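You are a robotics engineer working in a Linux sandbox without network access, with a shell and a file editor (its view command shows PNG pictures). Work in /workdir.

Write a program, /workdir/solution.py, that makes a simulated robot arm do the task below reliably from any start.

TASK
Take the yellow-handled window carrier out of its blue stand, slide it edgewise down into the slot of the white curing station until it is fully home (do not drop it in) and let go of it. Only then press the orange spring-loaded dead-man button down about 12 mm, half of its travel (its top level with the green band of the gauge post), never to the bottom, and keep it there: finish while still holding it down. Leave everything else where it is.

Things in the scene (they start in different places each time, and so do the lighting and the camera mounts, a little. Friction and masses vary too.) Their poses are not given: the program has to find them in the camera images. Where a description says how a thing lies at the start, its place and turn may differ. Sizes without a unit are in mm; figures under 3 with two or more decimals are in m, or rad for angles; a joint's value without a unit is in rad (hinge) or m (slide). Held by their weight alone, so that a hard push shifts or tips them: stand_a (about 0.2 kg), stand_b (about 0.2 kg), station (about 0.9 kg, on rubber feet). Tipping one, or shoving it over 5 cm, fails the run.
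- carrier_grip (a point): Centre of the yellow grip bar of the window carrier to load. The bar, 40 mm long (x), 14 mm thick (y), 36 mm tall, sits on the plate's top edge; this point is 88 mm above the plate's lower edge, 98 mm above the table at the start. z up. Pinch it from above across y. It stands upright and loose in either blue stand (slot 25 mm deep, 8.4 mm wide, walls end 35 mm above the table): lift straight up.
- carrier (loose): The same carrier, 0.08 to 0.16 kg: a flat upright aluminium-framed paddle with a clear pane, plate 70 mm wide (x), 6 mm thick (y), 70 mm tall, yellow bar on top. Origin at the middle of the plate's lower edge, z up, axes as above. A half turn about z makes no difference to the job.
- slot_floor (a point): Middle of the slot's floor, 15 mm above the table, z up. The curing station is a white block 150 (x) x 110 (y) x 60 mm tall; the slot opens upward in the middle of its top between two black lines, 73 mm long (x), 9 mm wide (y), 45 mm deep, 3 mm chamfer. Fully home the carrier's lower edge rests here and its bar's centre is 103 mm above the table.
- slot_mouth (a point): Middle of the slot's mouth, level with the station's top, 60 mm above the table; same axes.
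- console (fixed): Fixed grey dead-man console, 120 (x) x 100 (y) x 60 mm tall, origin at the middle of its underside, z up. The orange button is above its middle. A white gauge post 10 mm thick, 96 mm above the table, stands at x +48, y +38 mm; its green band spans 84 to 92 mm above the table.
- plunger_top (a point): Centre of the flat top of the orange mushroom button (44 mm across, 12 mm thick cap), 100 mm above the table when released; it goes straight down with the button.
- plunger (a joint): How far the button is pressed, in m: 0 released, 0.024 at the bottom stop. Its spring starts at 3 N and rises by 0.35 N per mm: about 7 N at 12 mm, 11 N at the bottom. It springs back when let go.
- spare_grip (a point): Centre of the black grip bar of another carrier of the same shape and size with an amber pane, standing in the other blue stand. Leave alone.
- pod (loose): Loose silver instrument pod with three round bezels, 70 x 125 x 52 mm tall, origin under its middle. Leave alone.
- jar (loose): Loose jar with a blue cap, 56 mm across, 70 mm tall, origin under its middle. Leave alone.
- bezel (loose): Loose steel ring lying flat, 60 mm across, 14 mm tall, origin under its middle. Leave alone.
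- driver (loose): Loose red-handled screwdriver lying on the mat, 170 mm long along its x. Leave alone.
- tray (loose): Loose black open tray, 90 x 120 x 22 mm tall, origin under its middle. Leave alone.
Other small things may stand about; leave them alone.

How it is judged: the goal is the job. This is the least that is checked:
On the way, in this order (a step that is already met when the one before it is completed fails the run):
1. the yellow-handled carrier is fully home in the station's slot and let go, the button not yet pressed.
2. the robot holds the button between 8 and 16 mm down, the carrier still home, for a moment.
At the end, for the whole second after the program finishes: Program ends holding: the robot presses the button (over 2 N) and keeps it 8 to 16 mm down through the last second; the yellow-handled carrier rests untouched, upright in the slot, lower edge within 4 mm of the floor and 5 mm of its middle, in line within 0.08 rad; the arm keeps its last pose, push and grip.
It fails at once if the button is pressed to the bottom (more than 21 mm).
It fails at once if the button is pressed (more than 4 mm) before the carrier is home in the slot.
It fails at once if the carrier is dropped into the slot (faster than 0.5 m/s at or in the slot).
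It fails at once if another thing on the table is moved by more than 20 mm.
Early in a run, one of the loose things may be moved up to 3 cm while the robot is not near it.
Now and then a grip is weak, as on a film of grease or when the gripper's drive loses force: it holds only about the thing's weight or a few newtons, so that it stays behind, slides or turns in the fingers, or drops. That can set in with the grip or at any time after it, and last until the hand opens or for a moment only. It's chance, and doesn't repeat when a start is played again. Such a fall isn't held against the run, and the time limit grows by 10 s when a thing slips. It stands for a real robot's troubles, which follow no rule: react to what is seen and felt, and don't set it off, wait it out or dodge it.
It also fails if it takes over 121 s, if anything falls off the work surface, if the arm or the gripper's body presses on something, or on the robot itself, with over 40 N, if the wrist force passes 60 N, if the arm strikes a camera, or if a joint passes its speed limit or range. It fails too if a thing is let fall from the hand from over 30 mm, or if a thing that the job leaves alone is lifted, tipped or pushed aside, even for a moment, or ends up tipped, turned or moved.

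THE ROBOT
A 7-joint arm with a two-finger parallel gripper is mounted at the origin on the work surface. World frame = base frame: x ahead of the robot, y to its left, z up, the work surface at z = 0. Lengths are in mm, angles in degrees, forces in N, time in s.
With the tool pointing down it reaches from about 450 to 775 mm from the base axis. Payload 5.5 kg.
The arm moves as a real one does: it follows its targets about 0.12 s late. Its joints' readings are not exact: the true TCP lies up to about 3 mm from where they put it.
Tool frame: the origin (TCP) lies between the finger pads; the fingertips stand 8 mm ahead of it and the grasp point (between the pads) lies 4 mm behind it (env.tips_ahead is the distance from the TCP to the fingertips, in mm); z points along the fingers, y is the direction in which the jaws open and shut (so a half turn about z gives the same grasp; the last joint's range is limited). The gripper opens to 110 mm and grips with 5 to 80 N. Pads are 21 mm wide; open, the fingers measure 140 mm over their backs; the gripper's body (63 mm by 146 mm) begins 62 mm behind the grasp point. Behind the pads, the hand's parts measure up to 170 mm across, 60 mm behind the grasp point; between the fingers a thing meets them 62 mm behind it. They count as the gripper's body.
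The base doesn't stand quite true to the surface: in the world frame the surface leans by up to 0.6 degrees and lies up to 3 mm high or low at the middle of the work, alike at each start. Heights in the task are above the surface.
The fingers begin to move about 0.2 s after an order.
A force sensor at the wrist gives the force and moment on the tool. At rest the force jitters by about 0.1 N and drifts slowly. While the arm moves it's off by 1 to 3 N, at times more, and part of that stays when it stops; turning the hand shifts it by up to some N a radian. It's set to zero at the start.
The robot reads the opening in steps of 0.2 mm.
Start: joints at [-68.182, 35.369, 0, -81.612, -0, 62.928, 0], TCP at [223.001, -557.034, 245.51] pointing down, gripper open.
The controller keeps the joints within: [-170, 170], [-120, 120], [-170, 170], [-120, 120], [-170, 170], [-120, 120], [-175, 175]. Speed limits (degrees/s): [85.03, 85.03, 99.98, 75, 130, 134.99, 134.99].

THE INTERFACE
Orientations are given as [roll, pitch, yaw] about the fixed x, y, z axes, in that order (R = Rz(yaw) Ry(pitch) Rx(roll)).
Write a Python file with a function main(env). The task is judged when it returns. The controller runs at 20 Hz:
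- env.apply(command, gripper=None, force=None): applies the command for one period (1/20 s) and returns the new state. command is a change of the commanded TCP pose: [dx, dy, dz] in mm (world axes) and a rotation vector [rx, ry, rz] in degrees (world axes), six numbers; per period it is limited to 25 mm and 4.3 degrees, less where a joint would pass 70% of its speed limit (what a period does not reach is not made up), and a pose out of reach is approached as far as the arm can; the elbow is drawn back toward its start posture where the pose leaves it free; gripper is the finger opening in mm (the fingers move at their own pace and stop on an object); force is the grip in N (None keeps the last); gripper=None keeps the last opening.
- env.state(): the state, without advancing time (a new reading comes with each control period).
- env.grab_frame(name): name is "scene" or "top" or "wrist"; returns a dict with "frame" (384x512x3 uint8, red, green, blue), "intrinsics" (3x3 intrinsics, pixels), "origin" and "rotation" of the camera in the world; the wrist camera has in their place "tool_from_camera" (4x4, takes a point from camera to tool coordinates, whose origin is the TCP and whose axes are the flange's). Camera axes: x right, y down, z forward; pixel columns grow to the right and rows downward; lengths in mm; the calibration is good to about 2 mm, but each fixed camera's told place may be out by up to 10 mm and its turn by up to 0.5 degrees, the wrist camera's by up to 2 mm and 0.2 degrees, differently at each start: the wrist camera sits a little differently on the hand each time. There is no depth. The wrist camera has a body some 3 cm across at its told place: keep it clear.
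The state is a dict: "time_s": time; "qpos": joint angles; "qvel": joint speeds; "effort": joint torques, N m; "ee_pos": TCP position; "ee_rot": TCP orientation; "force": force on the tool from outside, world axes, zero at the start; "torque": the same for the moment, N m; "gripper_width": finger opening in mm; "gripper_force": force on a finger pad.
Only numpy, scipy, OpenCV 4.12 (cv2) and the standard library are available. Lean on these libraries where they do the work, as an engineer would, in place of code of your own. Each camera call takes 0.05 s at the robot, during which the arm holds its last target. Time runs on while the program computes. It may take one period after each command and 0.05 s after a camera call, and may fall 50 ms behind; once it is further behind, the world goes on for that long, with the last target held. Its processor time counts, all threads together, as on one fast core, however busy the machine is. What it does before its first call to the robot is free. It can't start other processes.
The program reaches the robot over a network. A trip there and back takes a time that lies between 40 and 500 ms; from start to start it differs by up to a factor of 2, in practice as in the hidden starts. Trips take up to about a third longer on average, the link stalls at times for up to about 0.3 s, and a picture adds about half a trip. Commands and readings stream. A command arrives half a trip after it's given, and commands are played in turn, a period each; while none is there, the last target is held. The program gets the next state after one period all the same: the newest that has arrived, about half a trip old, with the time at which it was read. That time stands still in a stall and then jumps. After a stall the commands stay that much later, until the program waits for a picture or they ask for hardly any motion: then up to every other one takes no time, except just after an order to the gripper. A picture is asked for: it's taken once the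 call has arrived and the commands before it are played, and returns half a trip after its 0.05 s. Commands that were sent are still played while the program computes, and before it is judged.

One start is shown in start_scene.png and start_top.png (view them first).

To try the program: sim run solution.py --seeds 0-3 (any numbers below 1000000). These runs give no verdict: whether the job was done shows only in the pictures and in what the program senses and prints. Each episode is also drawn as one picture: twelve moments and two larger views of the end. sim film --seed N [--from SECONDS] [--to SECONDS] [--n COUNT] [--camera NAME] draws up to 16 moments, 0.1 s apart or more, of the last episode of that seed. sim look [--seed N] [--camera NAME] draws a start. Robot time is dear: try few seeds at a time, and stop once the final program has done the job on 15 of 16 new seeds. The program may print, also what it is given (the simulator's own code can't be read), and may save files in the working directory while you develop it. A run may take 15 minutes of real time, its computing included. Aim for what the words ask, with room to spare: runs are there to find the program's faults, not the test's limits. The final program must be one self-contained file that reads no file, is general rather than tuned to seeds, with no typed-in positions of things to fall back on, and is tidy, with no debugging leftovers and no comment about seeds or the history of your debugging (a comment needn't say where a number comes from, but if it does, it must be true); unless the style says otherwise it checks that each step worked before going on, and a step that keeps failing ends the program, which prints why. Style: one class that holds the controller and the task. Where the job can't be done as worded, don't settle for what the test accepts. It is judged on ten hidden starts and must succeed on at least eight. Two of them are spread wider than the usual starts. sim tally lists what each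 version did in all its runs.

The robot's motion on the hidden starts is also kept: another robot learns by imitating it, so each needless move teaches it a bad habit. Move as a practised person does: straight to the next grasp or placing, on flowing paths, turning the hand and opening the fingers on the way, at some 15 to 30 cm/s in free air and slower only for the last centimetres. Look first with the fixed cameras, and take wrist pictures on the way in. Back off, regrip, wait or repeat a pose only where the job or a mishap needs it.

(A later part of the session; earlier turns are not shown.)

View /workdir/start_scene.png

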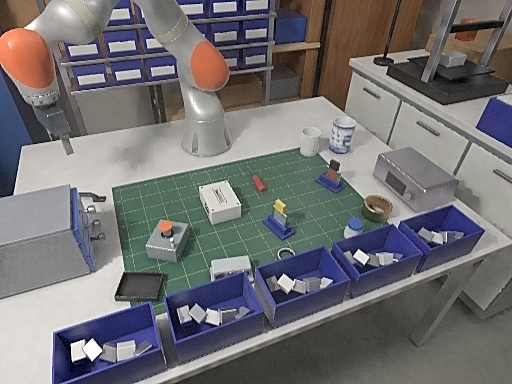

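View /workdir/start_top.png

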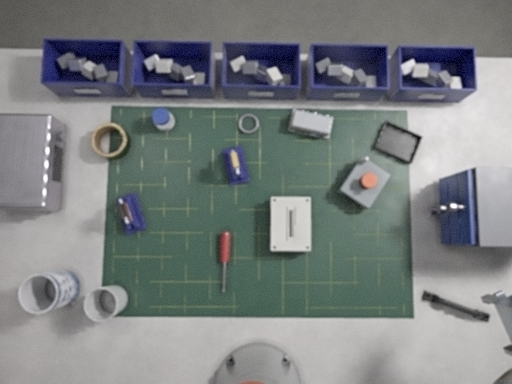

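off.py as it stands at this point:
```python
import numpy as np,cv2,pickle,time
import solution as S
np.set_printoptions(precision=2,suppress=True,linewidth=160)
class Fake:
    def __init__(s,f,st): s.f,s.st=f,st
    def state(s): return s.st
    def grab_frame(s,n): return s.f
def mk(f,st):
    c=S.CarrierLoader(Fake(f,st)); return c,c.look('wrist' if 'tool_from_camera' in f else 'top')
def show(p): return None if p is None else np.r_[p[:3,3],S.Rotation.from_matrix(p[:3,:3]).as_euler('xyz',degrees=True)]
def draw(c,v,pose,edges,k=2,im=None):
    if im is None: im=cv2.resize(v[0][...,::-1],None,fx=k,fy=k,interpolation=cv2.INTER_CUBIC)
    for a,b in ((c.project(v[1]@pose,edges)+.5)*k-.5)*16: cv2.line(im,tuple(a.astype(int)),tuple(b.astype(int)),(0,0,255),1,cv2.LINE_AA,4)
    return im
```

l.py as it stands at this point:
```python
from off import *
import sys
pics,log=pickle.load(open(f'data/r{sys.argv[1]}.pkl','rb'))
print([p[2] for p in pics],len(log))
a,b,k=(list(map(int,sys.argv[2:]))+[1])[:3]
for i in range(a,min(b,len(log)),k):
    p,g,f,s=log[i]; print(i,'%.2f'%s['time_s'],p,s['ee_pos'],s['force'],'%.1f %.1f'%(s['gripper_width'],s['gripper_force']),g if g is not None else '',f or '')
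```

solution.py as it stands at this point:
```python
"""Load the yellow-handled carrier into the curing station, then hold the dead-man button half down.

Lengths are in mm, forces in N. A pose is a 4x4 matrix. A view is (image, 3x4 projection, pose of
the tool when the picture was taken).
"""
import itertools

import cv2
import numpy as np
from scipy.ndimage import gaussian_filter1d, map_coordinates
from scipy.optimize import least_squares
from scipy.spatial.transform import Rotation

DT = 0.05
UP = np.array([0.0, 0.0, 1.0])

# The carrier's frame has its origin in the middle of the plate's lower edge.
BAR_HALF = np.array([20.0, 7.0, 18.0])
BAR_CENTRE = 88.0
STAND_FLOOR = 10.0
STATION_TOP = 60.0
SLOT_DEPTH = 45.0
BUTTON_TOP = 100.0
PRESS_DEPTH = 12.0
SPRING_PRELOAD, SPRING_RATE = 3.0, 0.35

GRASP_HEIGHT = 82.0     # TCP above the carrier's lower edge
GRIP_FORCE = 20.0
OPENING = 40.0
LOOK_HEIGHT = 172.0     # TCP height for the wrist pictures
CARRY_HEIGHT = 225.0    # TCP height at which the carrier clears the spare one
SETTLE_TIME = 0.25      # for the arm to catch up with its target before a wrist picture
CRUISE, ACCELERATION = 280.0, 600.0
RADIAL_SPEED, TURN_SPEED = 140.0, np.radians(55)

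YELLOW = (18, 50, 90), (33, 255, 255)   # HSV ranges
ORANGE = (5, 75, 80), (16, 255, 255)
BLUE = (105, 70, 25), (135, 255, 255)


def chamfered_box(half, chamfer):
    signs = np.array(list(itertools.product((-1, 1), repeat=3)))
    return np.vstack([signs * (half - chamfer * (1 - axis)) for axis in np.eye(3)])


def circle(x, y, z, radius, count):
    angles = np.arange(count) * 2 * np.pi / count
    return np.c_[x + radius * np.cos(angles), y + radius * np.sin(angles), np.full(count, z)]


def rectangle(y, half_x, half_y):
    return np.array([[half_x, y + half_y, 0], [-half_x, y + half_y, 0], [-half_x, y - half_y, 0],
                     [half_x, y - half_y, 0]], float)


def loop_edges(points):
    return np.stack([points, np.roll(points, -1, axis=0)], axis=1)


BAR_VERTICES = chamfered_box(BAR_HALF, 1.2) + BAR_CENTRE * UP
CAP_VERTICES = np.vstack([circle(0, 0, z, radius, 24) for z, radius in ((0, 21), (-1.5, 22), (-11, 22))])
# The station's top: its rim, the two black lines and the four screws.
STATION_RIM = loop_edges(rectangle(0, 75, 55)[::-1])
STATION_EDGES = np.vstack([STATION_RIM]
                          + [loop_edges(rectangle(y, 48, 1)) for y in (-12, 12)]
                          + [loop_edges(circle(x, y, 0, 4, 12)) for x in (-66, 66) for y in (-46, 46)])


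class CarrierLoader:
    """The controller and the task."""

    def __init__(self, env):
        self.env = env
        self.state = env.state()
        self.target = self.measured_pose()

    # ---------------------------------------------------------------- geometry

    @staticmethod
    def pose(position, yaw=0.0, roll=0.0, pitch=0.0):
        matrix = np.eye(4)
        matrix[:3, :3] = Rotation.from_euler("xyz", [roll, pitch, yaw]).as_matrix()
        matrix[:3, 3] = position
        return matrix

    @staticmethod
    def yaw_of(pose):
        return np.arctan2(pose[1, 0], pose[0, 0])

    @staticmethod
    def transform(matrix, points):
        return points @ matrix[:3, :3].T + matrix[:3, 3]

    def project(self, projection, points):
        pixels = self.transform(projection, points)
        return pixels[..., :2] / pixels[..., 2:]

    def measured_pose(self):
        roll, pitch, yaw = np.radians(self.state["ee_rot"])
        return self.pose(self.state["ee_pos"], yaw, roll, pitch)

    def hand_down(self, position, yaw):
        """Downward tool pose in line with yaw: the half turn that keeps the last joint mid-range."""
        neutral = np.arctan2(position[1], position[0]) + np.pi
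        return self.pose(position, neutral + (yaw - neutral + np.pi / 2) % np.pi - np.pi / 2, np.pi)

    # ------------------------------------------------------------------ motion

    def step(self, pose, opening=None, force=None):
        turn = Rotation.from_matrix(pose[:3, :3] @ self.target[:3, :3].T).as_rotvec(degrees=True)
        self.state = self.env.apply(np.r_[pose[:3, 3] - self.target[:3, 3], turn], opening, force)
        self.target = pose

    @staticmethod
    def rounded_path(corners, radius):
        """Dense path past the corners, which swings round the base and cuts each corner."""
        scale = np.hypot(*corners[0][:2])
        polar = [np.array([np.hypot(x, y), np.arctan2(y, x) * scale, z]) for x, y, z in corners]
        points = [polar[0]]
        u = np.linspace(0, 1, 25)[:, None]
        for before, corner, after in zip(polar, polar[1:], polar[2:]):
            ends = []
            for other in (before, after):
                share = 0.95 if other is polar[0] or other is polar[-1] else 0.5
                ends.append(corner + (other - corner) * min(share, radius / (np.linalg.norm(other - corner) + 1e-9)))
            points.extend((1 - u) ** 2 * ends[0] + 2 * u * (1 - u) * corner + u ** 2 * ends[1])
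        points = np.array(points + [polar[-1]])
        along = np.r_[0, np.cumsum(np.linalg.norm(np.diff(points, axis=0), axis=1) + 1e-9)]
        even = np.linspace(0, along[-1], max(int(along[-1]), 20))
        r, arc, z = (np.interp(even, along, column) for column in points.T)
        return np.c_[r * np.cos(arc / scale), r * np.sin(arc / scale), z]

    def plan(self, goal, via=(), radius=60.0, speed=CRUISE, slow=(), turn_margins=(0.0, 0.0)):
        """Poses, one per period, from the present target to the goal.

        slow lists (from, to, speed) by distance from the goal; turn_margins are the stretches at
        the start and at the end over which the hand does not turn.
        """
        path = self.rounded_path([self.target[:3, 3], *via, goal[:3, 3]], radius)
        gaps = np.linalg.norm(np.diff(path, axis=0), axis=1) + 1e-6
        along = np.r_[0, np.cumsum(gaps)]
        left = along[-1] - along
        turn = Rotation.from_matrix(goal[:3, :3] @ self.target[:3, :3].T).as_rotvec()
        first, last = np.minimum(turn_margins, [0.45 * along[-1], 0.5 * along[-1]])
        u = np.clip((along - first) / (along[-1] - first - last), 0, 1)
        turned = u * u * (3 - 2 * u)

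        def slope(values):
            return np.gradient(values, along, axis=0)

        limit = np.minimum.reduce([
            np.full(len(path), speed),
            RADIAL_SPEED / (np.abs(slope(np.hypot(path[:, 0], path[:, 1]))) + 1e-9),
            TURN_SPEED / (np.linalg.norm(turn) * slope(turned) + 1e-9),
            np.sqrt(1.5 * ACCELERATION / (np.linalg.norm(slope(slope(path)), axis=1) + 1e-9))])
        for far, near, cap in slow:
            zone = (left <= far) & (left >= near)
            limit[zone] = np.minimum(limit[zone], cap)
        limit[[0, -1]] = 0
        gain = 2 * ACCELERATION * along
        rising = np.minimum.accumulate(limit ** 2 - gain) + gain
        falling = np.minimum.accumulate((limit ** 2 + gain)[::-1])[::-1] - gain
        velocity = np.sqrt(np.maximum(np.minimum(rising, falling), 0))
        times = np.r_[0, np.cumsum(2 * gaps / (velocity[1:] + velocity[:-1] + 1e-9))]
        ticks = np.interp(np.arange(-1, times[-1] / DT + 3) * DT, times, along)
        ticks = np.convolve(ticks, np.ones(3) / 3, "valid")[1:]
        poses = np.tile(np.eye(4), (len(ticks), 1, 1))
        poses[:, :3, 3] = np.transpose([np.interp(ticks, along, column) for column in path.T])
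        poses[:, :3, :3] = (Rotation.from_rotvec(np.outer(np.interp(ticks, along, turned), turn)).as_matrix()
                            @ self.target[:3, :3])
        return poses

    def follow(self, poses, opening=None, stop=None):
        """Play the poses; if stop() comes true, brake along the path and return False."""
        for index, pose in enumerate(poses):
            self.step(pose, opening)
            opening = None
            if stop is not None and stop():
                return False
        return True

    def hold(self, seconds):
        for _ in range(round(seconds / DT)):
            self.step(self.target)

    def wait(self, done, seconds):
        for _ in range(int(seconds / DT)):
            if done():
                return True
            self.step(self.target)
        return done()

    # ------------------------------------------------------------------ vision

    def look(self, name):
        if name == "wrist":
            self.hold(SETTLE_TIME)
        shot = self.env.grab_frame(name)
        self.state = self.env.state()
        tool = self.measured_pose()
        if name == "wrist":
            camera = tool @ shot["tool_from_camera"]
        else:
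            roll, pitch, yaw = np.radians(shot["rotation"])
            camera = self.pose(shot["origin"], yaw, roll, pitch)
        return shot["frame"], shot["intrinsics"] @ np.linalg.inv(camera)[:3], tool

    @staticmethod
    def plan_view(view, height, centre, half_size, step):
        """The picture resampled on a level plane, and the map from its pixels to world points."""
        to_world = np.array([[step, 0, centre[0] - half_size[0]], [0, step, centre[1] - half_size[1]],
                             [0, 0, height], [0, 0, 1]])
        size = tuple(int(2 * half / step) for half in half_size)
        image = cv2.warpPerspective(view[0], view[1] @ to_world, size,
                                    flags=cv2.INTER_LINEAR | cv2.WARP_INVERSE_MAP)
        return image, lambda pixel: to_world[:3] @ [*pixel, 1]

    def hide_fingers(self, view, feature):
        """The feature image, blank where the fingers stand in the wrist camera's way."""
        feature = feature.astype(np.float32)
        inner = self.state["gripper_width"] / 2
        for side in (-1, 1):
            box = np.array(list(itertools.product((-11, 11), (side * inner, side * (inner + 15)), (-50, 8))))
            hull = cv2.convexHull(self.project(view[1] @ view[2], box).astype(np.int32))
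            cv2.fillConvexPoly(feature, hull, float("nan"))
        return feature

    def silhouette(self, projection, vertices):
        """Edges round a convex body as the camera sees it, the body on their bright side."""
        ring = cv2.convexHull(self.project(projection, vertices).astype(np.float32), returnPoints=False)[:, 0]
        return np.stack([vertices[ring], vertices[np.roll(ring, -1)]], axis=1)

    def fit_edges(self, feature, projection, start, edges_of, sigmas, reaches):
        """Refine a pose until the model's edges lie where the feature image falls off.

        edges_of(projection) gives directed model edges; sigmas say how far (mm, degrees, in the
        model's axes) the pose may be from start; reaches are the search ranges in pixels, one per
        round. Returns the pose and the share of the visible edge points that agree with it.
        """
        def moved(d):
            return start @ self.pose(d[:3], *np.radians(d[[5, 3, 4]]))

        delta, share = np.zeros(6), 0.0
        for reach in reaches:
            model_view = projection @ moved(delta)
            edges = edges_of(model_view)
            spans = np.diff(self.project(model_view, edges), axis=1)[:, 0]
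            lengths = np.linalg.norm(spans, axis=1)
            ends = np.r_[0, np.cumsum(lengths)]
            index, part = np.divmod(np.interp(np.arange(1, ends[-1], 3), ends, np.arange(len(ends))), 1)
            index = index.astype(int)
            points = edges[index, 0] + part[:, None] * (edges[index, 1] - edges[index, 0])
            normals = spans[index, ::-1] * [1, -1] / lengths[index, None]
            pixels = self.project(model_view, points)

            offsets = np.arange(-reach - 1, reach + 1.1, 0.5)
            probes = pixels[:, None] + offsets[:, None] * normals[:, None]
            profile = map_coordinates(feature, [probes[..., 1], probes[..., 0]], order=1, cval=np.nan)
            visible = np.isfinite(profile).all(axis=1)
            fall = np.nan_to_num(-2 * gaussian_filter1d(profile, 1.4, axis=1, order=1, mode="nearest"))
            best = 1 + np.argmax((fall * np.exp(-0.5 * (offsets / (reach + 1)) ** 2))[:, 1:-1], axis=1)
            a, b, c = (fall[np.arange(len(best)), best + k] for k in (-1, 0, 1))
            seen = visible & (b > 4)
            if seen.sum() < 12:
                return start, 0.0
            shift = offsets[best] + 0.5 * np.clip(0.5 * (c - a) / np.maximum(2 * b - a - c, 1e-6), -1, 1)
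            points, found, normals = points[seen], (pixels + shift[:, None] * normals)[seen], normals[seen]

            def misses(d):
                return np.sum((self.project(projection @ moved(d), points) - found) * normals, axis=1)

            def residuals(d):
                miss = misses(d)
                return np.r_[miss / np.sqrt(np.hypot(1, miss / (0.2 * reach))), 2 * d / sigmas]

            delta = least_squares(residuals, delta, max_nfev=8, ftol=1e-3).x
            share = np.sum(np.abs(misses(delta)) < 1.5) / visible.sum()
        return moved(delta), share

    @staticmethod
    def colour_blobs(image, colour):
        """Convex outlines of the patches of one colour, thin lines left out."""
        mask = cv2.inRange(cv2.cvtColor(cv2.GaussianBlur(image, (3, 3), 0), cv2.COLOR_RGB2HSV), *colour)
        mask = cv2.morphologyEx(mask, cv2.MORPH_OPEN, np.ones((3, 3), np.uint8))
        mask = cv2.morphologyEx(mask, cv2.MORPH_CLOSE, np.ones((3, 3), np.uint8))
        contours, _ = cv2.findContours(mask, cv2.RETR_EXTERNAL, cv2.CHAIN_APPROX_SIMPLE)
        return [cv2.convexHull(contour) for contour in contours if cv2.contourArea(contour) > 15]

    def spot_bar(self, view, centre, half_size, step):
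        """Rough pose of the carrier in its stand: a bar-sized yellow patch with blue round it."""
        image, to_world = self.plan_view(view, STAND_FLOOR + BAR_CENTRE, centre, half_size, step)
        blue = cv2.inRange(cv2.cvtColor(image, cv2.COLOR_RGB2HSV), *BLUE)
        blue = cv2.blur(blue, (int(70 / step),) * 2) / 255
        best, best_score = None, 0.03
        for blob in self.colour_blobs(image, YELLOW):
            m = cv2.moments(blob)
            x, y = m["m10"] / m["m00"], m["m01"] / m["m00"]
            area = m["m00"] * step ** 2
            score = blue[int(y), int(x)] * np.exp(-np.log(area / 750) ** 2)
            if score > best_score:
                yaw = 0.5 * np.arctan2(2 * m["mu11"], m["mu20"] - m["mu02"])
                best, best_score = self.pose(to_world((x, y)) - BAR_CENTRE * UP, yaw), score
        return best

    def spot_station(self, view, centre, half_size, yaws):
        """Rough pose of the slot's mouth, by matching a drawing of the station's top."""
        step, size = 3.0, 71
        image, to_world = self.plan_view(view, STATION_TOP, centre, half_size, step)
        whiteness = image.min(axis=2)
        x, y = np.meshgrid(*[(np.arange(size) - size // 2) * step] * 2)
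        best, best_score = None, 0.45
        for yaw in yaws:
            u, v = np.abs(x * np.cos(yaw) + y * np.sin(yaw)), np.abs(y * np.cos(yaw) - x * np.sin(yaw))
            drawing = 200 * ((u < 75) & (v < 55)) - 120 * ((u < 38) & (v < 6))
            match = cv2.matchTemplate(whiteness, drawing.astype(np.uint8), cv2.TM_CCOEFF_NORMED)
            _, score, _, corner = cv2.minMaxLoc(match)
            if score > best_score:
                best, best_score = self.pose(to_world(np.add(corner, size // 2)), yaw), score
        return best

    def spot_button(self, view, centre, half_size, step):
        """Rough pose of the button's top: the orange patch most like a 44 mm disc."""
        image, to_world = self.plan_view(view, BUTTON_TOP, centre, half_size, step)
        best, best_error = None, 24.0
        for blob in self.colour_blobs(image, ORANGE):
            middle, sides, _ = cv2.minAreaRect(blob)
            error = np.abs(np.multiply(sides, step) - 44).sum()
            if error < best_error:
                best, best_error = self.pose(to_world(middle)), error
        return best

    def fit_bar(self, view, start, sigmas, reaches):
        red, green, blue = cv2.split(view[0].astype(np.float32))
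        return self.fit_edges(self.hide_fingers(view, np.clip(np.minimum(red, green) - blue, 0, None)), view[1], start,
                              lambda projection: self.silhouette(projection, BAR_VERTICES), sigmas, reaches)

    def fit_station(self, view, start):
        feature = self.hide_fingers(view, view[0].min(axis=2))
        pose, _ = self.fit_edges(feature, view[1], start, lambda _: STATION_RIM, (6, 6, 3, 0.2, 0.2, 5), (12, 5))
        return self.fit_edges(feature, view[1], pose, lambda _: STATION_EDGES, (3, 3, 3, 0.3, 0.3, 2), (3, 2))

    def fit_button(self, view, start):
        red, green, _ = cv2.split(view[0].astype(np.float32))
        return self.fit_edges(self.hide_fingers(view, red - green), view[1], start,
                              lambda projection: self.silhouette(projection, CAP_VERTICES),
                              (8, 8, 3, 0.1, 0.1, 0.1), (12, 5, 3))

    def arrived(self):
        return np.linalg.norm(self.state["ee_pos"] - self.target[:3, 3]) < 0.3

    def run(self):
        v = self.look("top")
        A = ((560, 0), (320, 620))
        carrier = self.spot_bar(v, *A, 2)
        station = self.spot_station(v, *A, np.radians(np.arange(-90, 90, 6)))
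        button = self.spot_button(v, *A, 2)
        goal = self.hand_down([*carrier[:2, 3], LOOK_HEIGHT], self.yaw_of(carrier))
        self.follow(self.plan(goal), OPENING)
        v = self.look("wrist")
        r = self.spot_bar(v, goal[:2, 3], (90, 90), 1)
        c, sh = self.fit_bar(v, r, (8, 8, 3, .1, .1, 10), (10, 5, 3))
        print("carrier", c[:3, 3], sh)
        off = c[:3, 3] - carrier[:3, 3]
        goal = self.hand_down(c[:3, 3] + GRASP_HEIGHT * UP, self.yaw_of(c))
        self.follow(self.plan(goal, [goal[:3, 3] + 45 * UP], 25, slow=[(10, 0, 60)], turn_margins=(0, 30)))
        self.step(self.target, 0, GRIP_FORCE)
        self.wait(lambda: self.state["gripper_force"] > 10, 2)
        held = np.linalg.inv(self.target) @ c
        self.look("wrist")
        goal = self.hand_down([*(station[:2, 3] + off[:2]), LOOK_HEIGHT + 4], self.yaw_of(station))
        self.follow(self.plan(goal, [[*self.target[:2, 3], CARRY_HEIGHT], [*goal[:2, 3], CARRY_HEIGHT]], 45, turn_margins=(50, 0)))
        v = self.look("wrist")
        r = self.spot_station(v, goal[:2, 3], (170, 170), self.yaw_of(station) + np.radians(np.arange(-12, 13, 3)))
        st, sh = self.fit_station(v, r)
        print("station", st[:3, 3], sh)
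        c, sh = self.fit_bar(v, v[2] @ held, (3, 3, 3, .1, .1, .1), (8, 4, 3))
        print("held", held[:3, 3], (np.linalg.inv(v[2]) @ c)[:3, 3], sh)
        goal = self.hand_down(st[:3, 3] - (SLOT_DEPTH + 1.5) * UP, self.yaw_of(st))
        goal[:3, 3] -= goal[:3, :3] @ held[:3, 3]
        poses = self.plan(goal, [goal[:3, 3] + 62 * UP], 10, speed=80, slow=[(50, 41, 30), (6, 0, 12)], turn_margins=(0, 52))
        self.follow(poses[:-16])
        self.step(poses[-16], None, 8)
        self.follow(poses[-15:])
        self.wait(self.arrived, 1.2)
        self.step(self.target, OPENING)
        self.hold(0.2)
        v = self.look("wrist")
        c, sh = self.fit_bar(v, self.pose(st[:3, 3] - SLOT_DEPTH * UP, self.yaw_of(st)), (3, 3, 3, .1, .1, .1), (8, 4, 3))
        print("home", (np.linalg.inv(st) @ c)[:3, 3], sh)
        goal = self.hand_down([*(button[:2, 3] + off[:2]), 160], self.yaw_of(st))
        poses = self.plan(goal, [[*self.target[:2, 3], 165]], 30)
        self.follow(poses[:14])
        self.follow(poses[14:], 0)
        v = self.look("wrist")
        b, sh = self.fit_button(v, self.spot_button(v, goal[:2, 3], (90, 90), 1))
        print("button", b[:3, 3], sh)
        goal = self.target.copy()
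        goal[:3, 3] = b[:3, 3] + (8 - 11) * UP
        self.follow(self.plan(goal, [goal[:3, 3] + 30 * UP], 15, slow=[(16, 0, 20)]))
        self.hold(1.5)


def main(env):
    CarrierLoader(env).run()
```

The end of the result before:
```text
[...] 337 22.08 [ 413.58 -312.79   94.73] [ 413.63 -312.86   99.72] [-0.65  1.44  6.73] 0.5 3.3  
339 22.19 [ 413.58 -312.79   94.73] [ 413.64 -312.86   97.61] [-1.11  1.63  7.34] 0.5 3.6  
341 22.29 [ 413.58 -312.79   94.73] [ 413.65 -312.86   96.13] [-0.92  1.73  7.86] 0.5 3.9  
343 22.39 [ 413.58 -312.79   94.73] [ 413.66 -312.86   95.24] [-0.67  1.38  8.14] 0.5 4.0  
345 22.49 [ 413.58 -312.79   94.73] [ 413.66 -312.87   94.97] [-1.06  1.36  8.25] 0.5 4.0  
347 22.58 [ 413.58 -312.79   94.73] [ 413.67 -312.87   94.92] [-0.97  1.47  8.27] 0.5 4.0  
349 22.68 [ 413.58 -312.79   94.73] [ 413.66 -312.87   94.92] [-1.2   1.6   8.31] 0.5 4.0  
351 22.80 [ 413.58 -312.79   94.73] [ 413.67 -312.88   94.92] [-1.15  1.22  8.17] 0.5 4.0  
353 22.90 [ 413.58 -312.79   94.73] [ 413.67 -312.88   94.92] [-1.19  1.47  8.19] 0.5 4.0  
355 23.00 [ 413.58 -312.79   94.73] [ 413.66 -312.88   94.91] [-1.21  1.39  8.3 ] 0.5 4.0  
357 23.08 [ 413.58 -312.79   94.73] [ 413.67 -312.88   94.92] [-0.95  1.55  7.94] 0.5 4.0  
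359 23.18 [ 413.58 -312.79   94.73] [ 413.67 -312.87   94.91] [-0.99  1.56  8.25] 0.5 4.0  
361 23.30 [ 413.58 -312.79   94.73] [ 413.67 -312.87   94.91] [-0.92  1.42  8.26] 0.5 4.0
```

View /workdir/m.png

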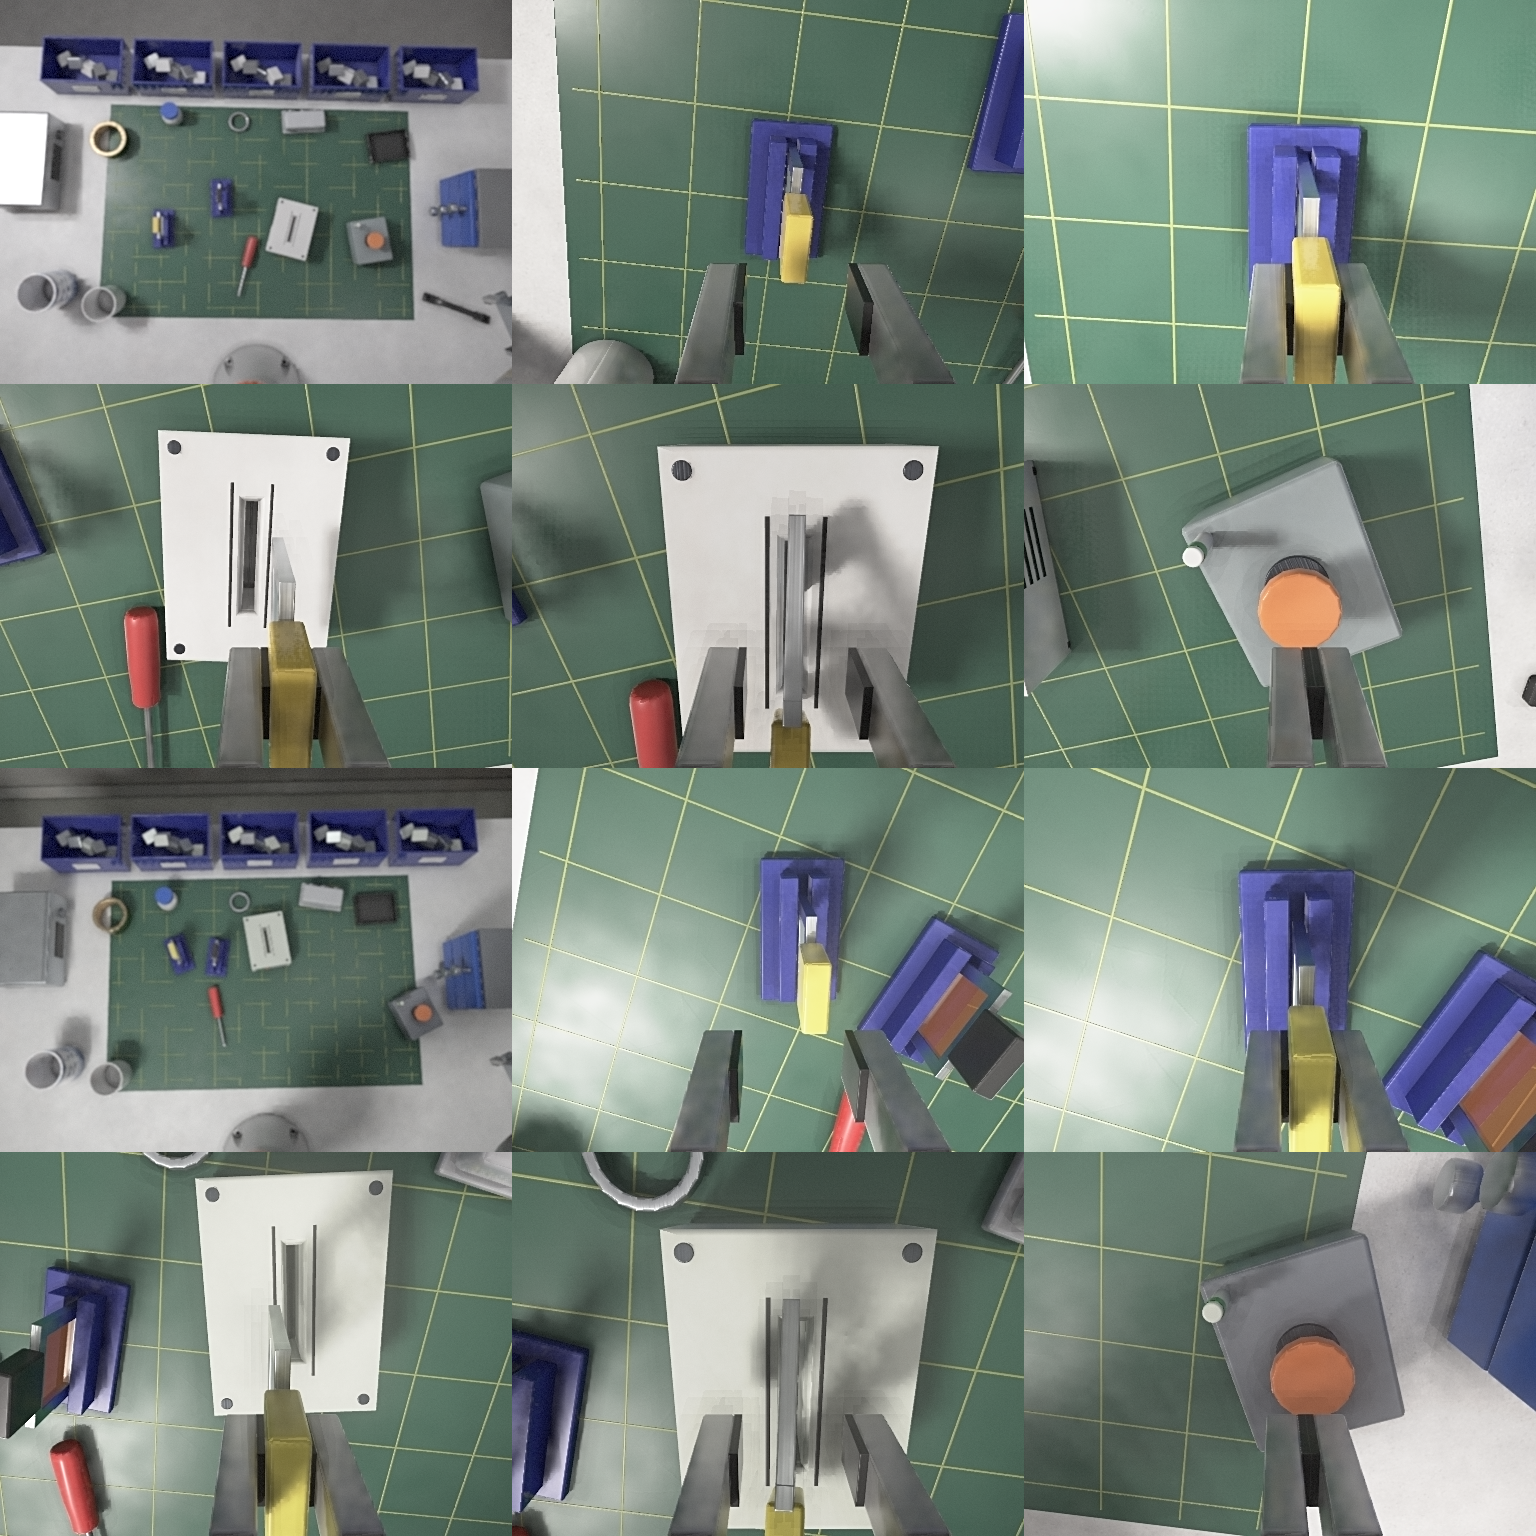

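```bash
cd /workdir; cat > t4.py <<'E'
from off import *
rows=[]
for i in (0,1):
    pics,log=pickle.load(open(f'data/r{i}.pkl','rb'))
    rows.append(np.hstack([cv2.resize(pics[j][0]['frame'][130:320,235:345,::-1],None,fx=4.5,fy=4.5,interpolation=cv2.INTER_CUBIC) for j in (1,2,3)]))
    print(pics[1][0]['tool_from_camera'],pics[1][0]['intrinsics'])
cv2.imwrite('m.png',np.vstack(rows))
E
python3 t4.py; python3 l.py 1 225 275 2;python3 l.py 1 335 375 2
```

View /workdir/m.png

```text
[[   0.      0.95    0.32  -85.12]
 [  -1.      0.      0.     12.74]
 [   0.     -0.32    0.95 -129.39]
 [   0.      0.      0.      1.  ]] [[398.61   0.   253.61]
 [  0.   398.61 194.57]
 [  0.     0.     1.  ]]
[[   0.      0.95    0.32  -85.13]
 [  -1.      0.      0.     12.74]
 [   0.     -0.32    0.95 -129.39]
 [   0.      0.      0.      1.  ]] [[398.61   0.   253.61]
 [  0.   398.61 194.57]
 [  0.     0.     1.  ]]
[0, 86, 126, 176, 250, 306] 365
225 14.22 [631.85 -23.21  99.32] [631.5  -23.29 100.24] [-6.5   2.47  7.69] 13.1 8.0  
227 14.36 [631.85 -23.21  99.32] [631.51 -23.29  99.54] [-5.65  2.54  6.17] 13.1 8.0  
229 14.45 [631.85 -23.21  99.32] [631.5 -23.3  99.4] [-5.88  2.5   6.12] 13.1 8.0  
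231 14.56 [631.85 -23.21  99.32] [631.51 -23.3   99.37] [-5.56  2.65  6.14] 13.1 8.0  
233 14.66 [631.85 -23.21  99.32] [631.51 -23.29  99.37] [-5.65  2.59  6.02] 13.1 8.0  
235 14.76 [631.85 -23.21  99.32] [631.5  -23.29  99.36] [-5.59  2.82  6.03] 13.1 8.0  
237 14.86 [631.85 -23.21  99.32] [631.51 -23.29  99.37] [-5.49  2.53  6.1 ] 13.1 8.0  
239 14.94 [631.85 -23.21  99.32] [631.5  -23.3   99.36] [-5.69  2.64  6.12] 13.1 8.0  
241 15.03 [631.85 -23.21  99.32] [631.51 -23.29  99.37] [-5.61  2.54  6.27] 13.1 8.0  
243 15.12 [631.85 -23.21  99.32] [631.5  -23.3   99.36] [-5.62  2.52  6.27] 13.1 8.0  
245 15.24 [631.85 -23.21  99.32] [631.5  -23.29  99.36] [-5.46  2.72  6.19] 13.1 8.0  
247 15.36 [631.85 -23.21  99.32] [631.5  -23.29  99.36] [-5.65  2.59  6.12] 13.1 8.0  
249 15.45 [631.85 -23.21  99.32] [631.51 -23.3   99.37] [-5.57  2.3   6.2 ] 13.1 8.0  
251 16.36 [631.85 -23.21 102.87] [631.85 -23.21  99.33] [ 0.85  3.41 -0.05] 39.9 0.0  
253 16.44 [631.85 -23.21 111.83] [631.85 -23.2   99.33] [ 0.89  3.46 -0.03] 39.9 0.0  
255 16.55 [631.85 -23.21 126.81] [631.85 -23.21  99.32] [ 0.56  3.65 -0.02] 39.9 0.0  
257 16.64 [631.71 -24.19 144.83] [631.85 -23.21  99.32] [1.16 3.42 0.02] 39.9 0.0  
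259 16.73 [630.58 -31.37 158.12] [631.85 -23.22  99.33] [0.9  3.3  0.17] 39.9 0.0  
261 16.82 [628.13 -45.43 164.24] [631.84 -23.21  99.36] [ 0.58  3.46 -0.24] 39.9 0.0  
263 16.92 [623.96 -65.88 164.57] [631.77 -23.2  101.07] [ 1.22  3.31 -0.86] 39.9 0.0  
265 16.98 [617.79 -91.25 164.3 ] [631.73 -23.21 103.9 ] [ 0.7   3.18 -1.18] 39.9 0.0  
267 17.10 [ 610.01 -118.11  164.02] [631.72 -23.21 116.33] [ 0.8   3.77 -1.5 ] 39.9 0.0  
269 17.23 [ 601.01 -144.62  163.73] [631.8  -23.72 136.37] [ 1.16  4.69 -0.86] 39.9 0.0  
271 17.32 [ 590.8  -170.69  163.45] [631.35 -27.54 150.5 ] [1.63 4.71 0.76] 39.9 0.0  
273 17.38 [ 579.42 -196.27  163.16] [630.4  -33.64 157.85] [0.97 4.86 0.47] 39.9 0.0  
[0, 86, 126, 176, 250, 306] 365
335 21.34 [ 391.91 -428.58   94.89] [ 391.93 -428.59  102.93] [-0.23  5.06  5.58] 0.5 2.8  
337 21.44 [ 391.91 -428.58   94.89] [ 391.95 -428.59  100.95] [-0.26  4.84  6.44] 0.5 3.1  
339 21.56 [ 391.91 -428.58   94.89] [ 391.96 -428.62   98.64] [-0.13  4.91  7.26] 0.5 3.5  
341 21.65 [ 391.91 -428.58   94.89] [ 391.96 -428.62   96.97] [-0.06  5.22  7.68] 0.5 3.8  
343 21.75 [ 391.91 -428.58   94.89] [ 391.98 -428.63   95.72] [-0.02  4.97  8.09] 0.5 4.0  
345 21.86 [ 391.91 -428.58   94.89] [ 391.98 -428.63   95.21] [-0.15  5.36  8.47] 0.5 4.1  
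347 21.92 [ 391.91 -428.58   94.89] [ 391.98 -428.64   95.14] [-0.13  5.26  8.39] 0.5 4.1  
349 22.02 [ 391.91 -428.58   94.89] [ 391.99 -428.63   95.12] [-0.23  5.31  8.23] 0.5 4.1  
351 22.09 [ 391.91 -428.58   94.89] [ 391.99 -428.64   95.12] [-0.28  5.28  8.33] 0.5 4.1  
353 22.23 [ 391.91 -428.58   94.89] [ 391.99 -428.64   95.11] [0.03 5.07 8.45] 0.5 4.1  
355 22.32 [ 391.91 -428.58   94.89] [ 391.98 -428.64   95.11] [-0.26  5.46  8.  ] 0.5 4.1  
357 22.42 [ 391.91 -428.58   94.89] [ 391.98 -428.63   95.11] [-0.29  5.35  8.39] 0.5 4.1  
359 22.48 [ 391.91 -428.58   94.89] [ 391.99 -428.64   95.12] [0.07 5.33 8.33] 0.5 4.1  
361 22.63 [ 391.91 -428.58   94.89] [ 391.99 -428.63   95.12] [-0.22  5.16  8.34] 0.5 4.1  
363 22.75 [ 391.91 -428.58   94.89] [ 391.98 -428.63   95.11] [-0.23  5.26  8.39] 0.5 4.1
```

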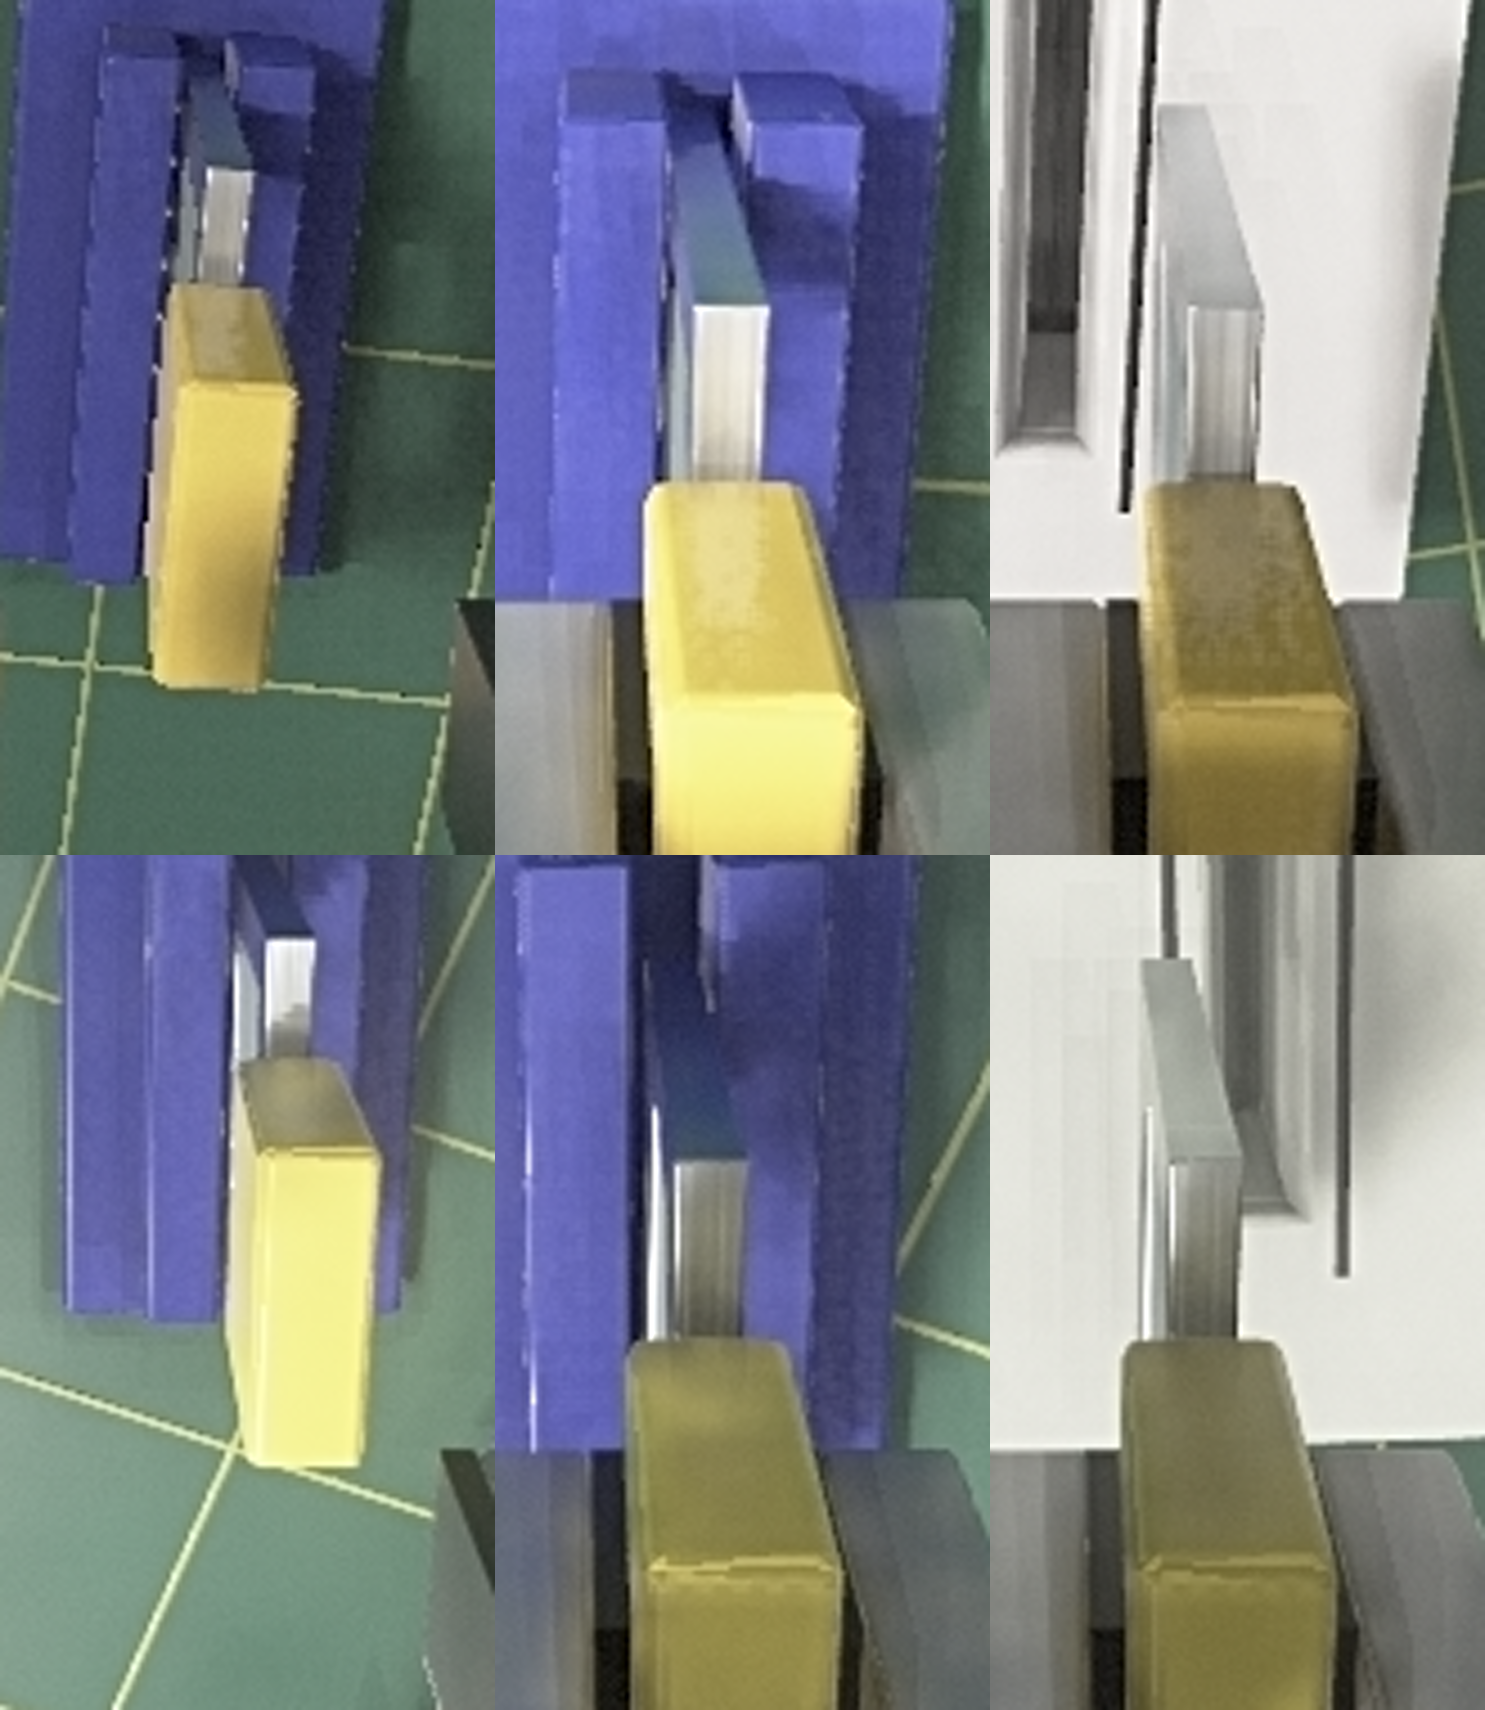

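```bash
cd /workdir; python3 - <<'E'
s=open('solution.py').read()
s=s.replace("edges_of, sigmas, reaches):","edges_of, sigmas, reaches, signed=True):")
s=s.replace('''            best = 1 + np.argmax''','''            fall = fall if signed else np.abs(fall)
            best = 1 + np.argmax''')
s=s.replace("chamfered_box(BAR_HALF, 1.2)","chamfered_box(BAR_HALF, 1.5)")
s=s.replace("# The station's top","""# The plate's end that faces the wrist camera: its lower edge, its upper edge (the shoulder) and one side.
PLATE_FOOT = np.array([[[-35, -2.5, 0], [-35, 2.5, 0]]], float)
PLATE_SHOULDER = PLATE_FOOT + 70 * UP
# The station's top""")
open('solution.py','w').write(s)
E
cat > t5.py <<'E'
from off import *
ims=[]
def carr(c,p,v):
    if (p[:3,0]@v[2][:3,0])<0: p=p@c.pose([0,0,0],np.pi)
    return p
def fine(c,v,q,sig,foot):
    lum=c.hide_fingers(v,cv2.cvtColor(v[0],cv2.COLOR_RGB2GRAY))
    ed=lambda P: np.vstack([c.silhouette(P,S.BAR_VERTICES)]+[S.PLATE_SHOULDER]*4+[S.PLATE_FOOT]*(4*foot))
    q,sh=c.fit_edges(lum,v[1],q,ed,sig,(3,2,2),False); return q,sh,ed(v[1]@q)
for i in (0,1):
    pics,log=pickle.load(open(f'data/r{i}.pkl','rb'))
    f,s,_=pics[1]; c,v=mk(f,s) if 0 else (None,None)
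    Fake.apply=lambda s,*a: s.st
    c,v=mk(f,s)
    r=carr(c,c.spot_bar(v,s['ee_pos'],(90,90),1),v); q,sh=c.fit_bar(v,r,(8,8,3,.1,.1,10),(10,5,3)); print('chroma',show(q),sh)
    q,sh,e=fine(c,v,q,(4,3,6,.1,.1,3),0); print('lum',show(q),sh); ims.append(draw(c,v,q,e,5)[600:1600,1200:1750])
    c,v=mk(*pics[2][:2]); h=np.linalg.inv(v[2])@q; print('held',show(h))
    q2,sh,e=fine(c,v,q,(4,3,6,.1,.1,.3),0); print('lum grasped',show(np.linalg.inv(v[2])@q2),sh)
    c,v=mk(*pics[3][:2]); h=c.pose([h[0,3],0,h[2,3]],0,np.pi)
    q2,sh,e=fine(c,v,v[2]@h,(4,3,6,.1,2,.3),1); print('lum hand',show(np.linalg.inv(v[2])@q2),sh);ims.append(draw(c,v,q2,e,5)[600:1600,1200:1750])
cv2.imwrite('m.png',np.hstack(ims))
E
python3 t5.py
```

View /workdir/m.png

```text
chroma [ 446.18  276.55    8.21    0.01    0.   -176.46] 0.72
lum [ 446.86  276.61    8.63    0.02    0.   -176.95] 0.9195402298850575
held [  -0.91    0.04   80.99 -179.98   -0.      0.46]
lum grasped [  -1.22    0.76   79.58 -179.98   -0.      0.47] 1.0
lum hand [  -1.52    0.52   82.4  -180.     -1.08    0.03] 0.8135593220338984
chroma [ 573.69  241.97    8.39    0.01   -0.   -159.63] 0.96
lum [ 574.94  242.72   10.19    0.02    0.   -160.02] 0.9772727272727273
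held [  -1.62    0.25   79.75 -179.98   -0.01    0.52]
lum grasped [  -1.68    2.26   78.48 -179.98   -0.01    0.51] 1.0
lum hand [  -2.59    2.4    77.7  -180.     -0.26   -0.01] 0.8688524590163934
```

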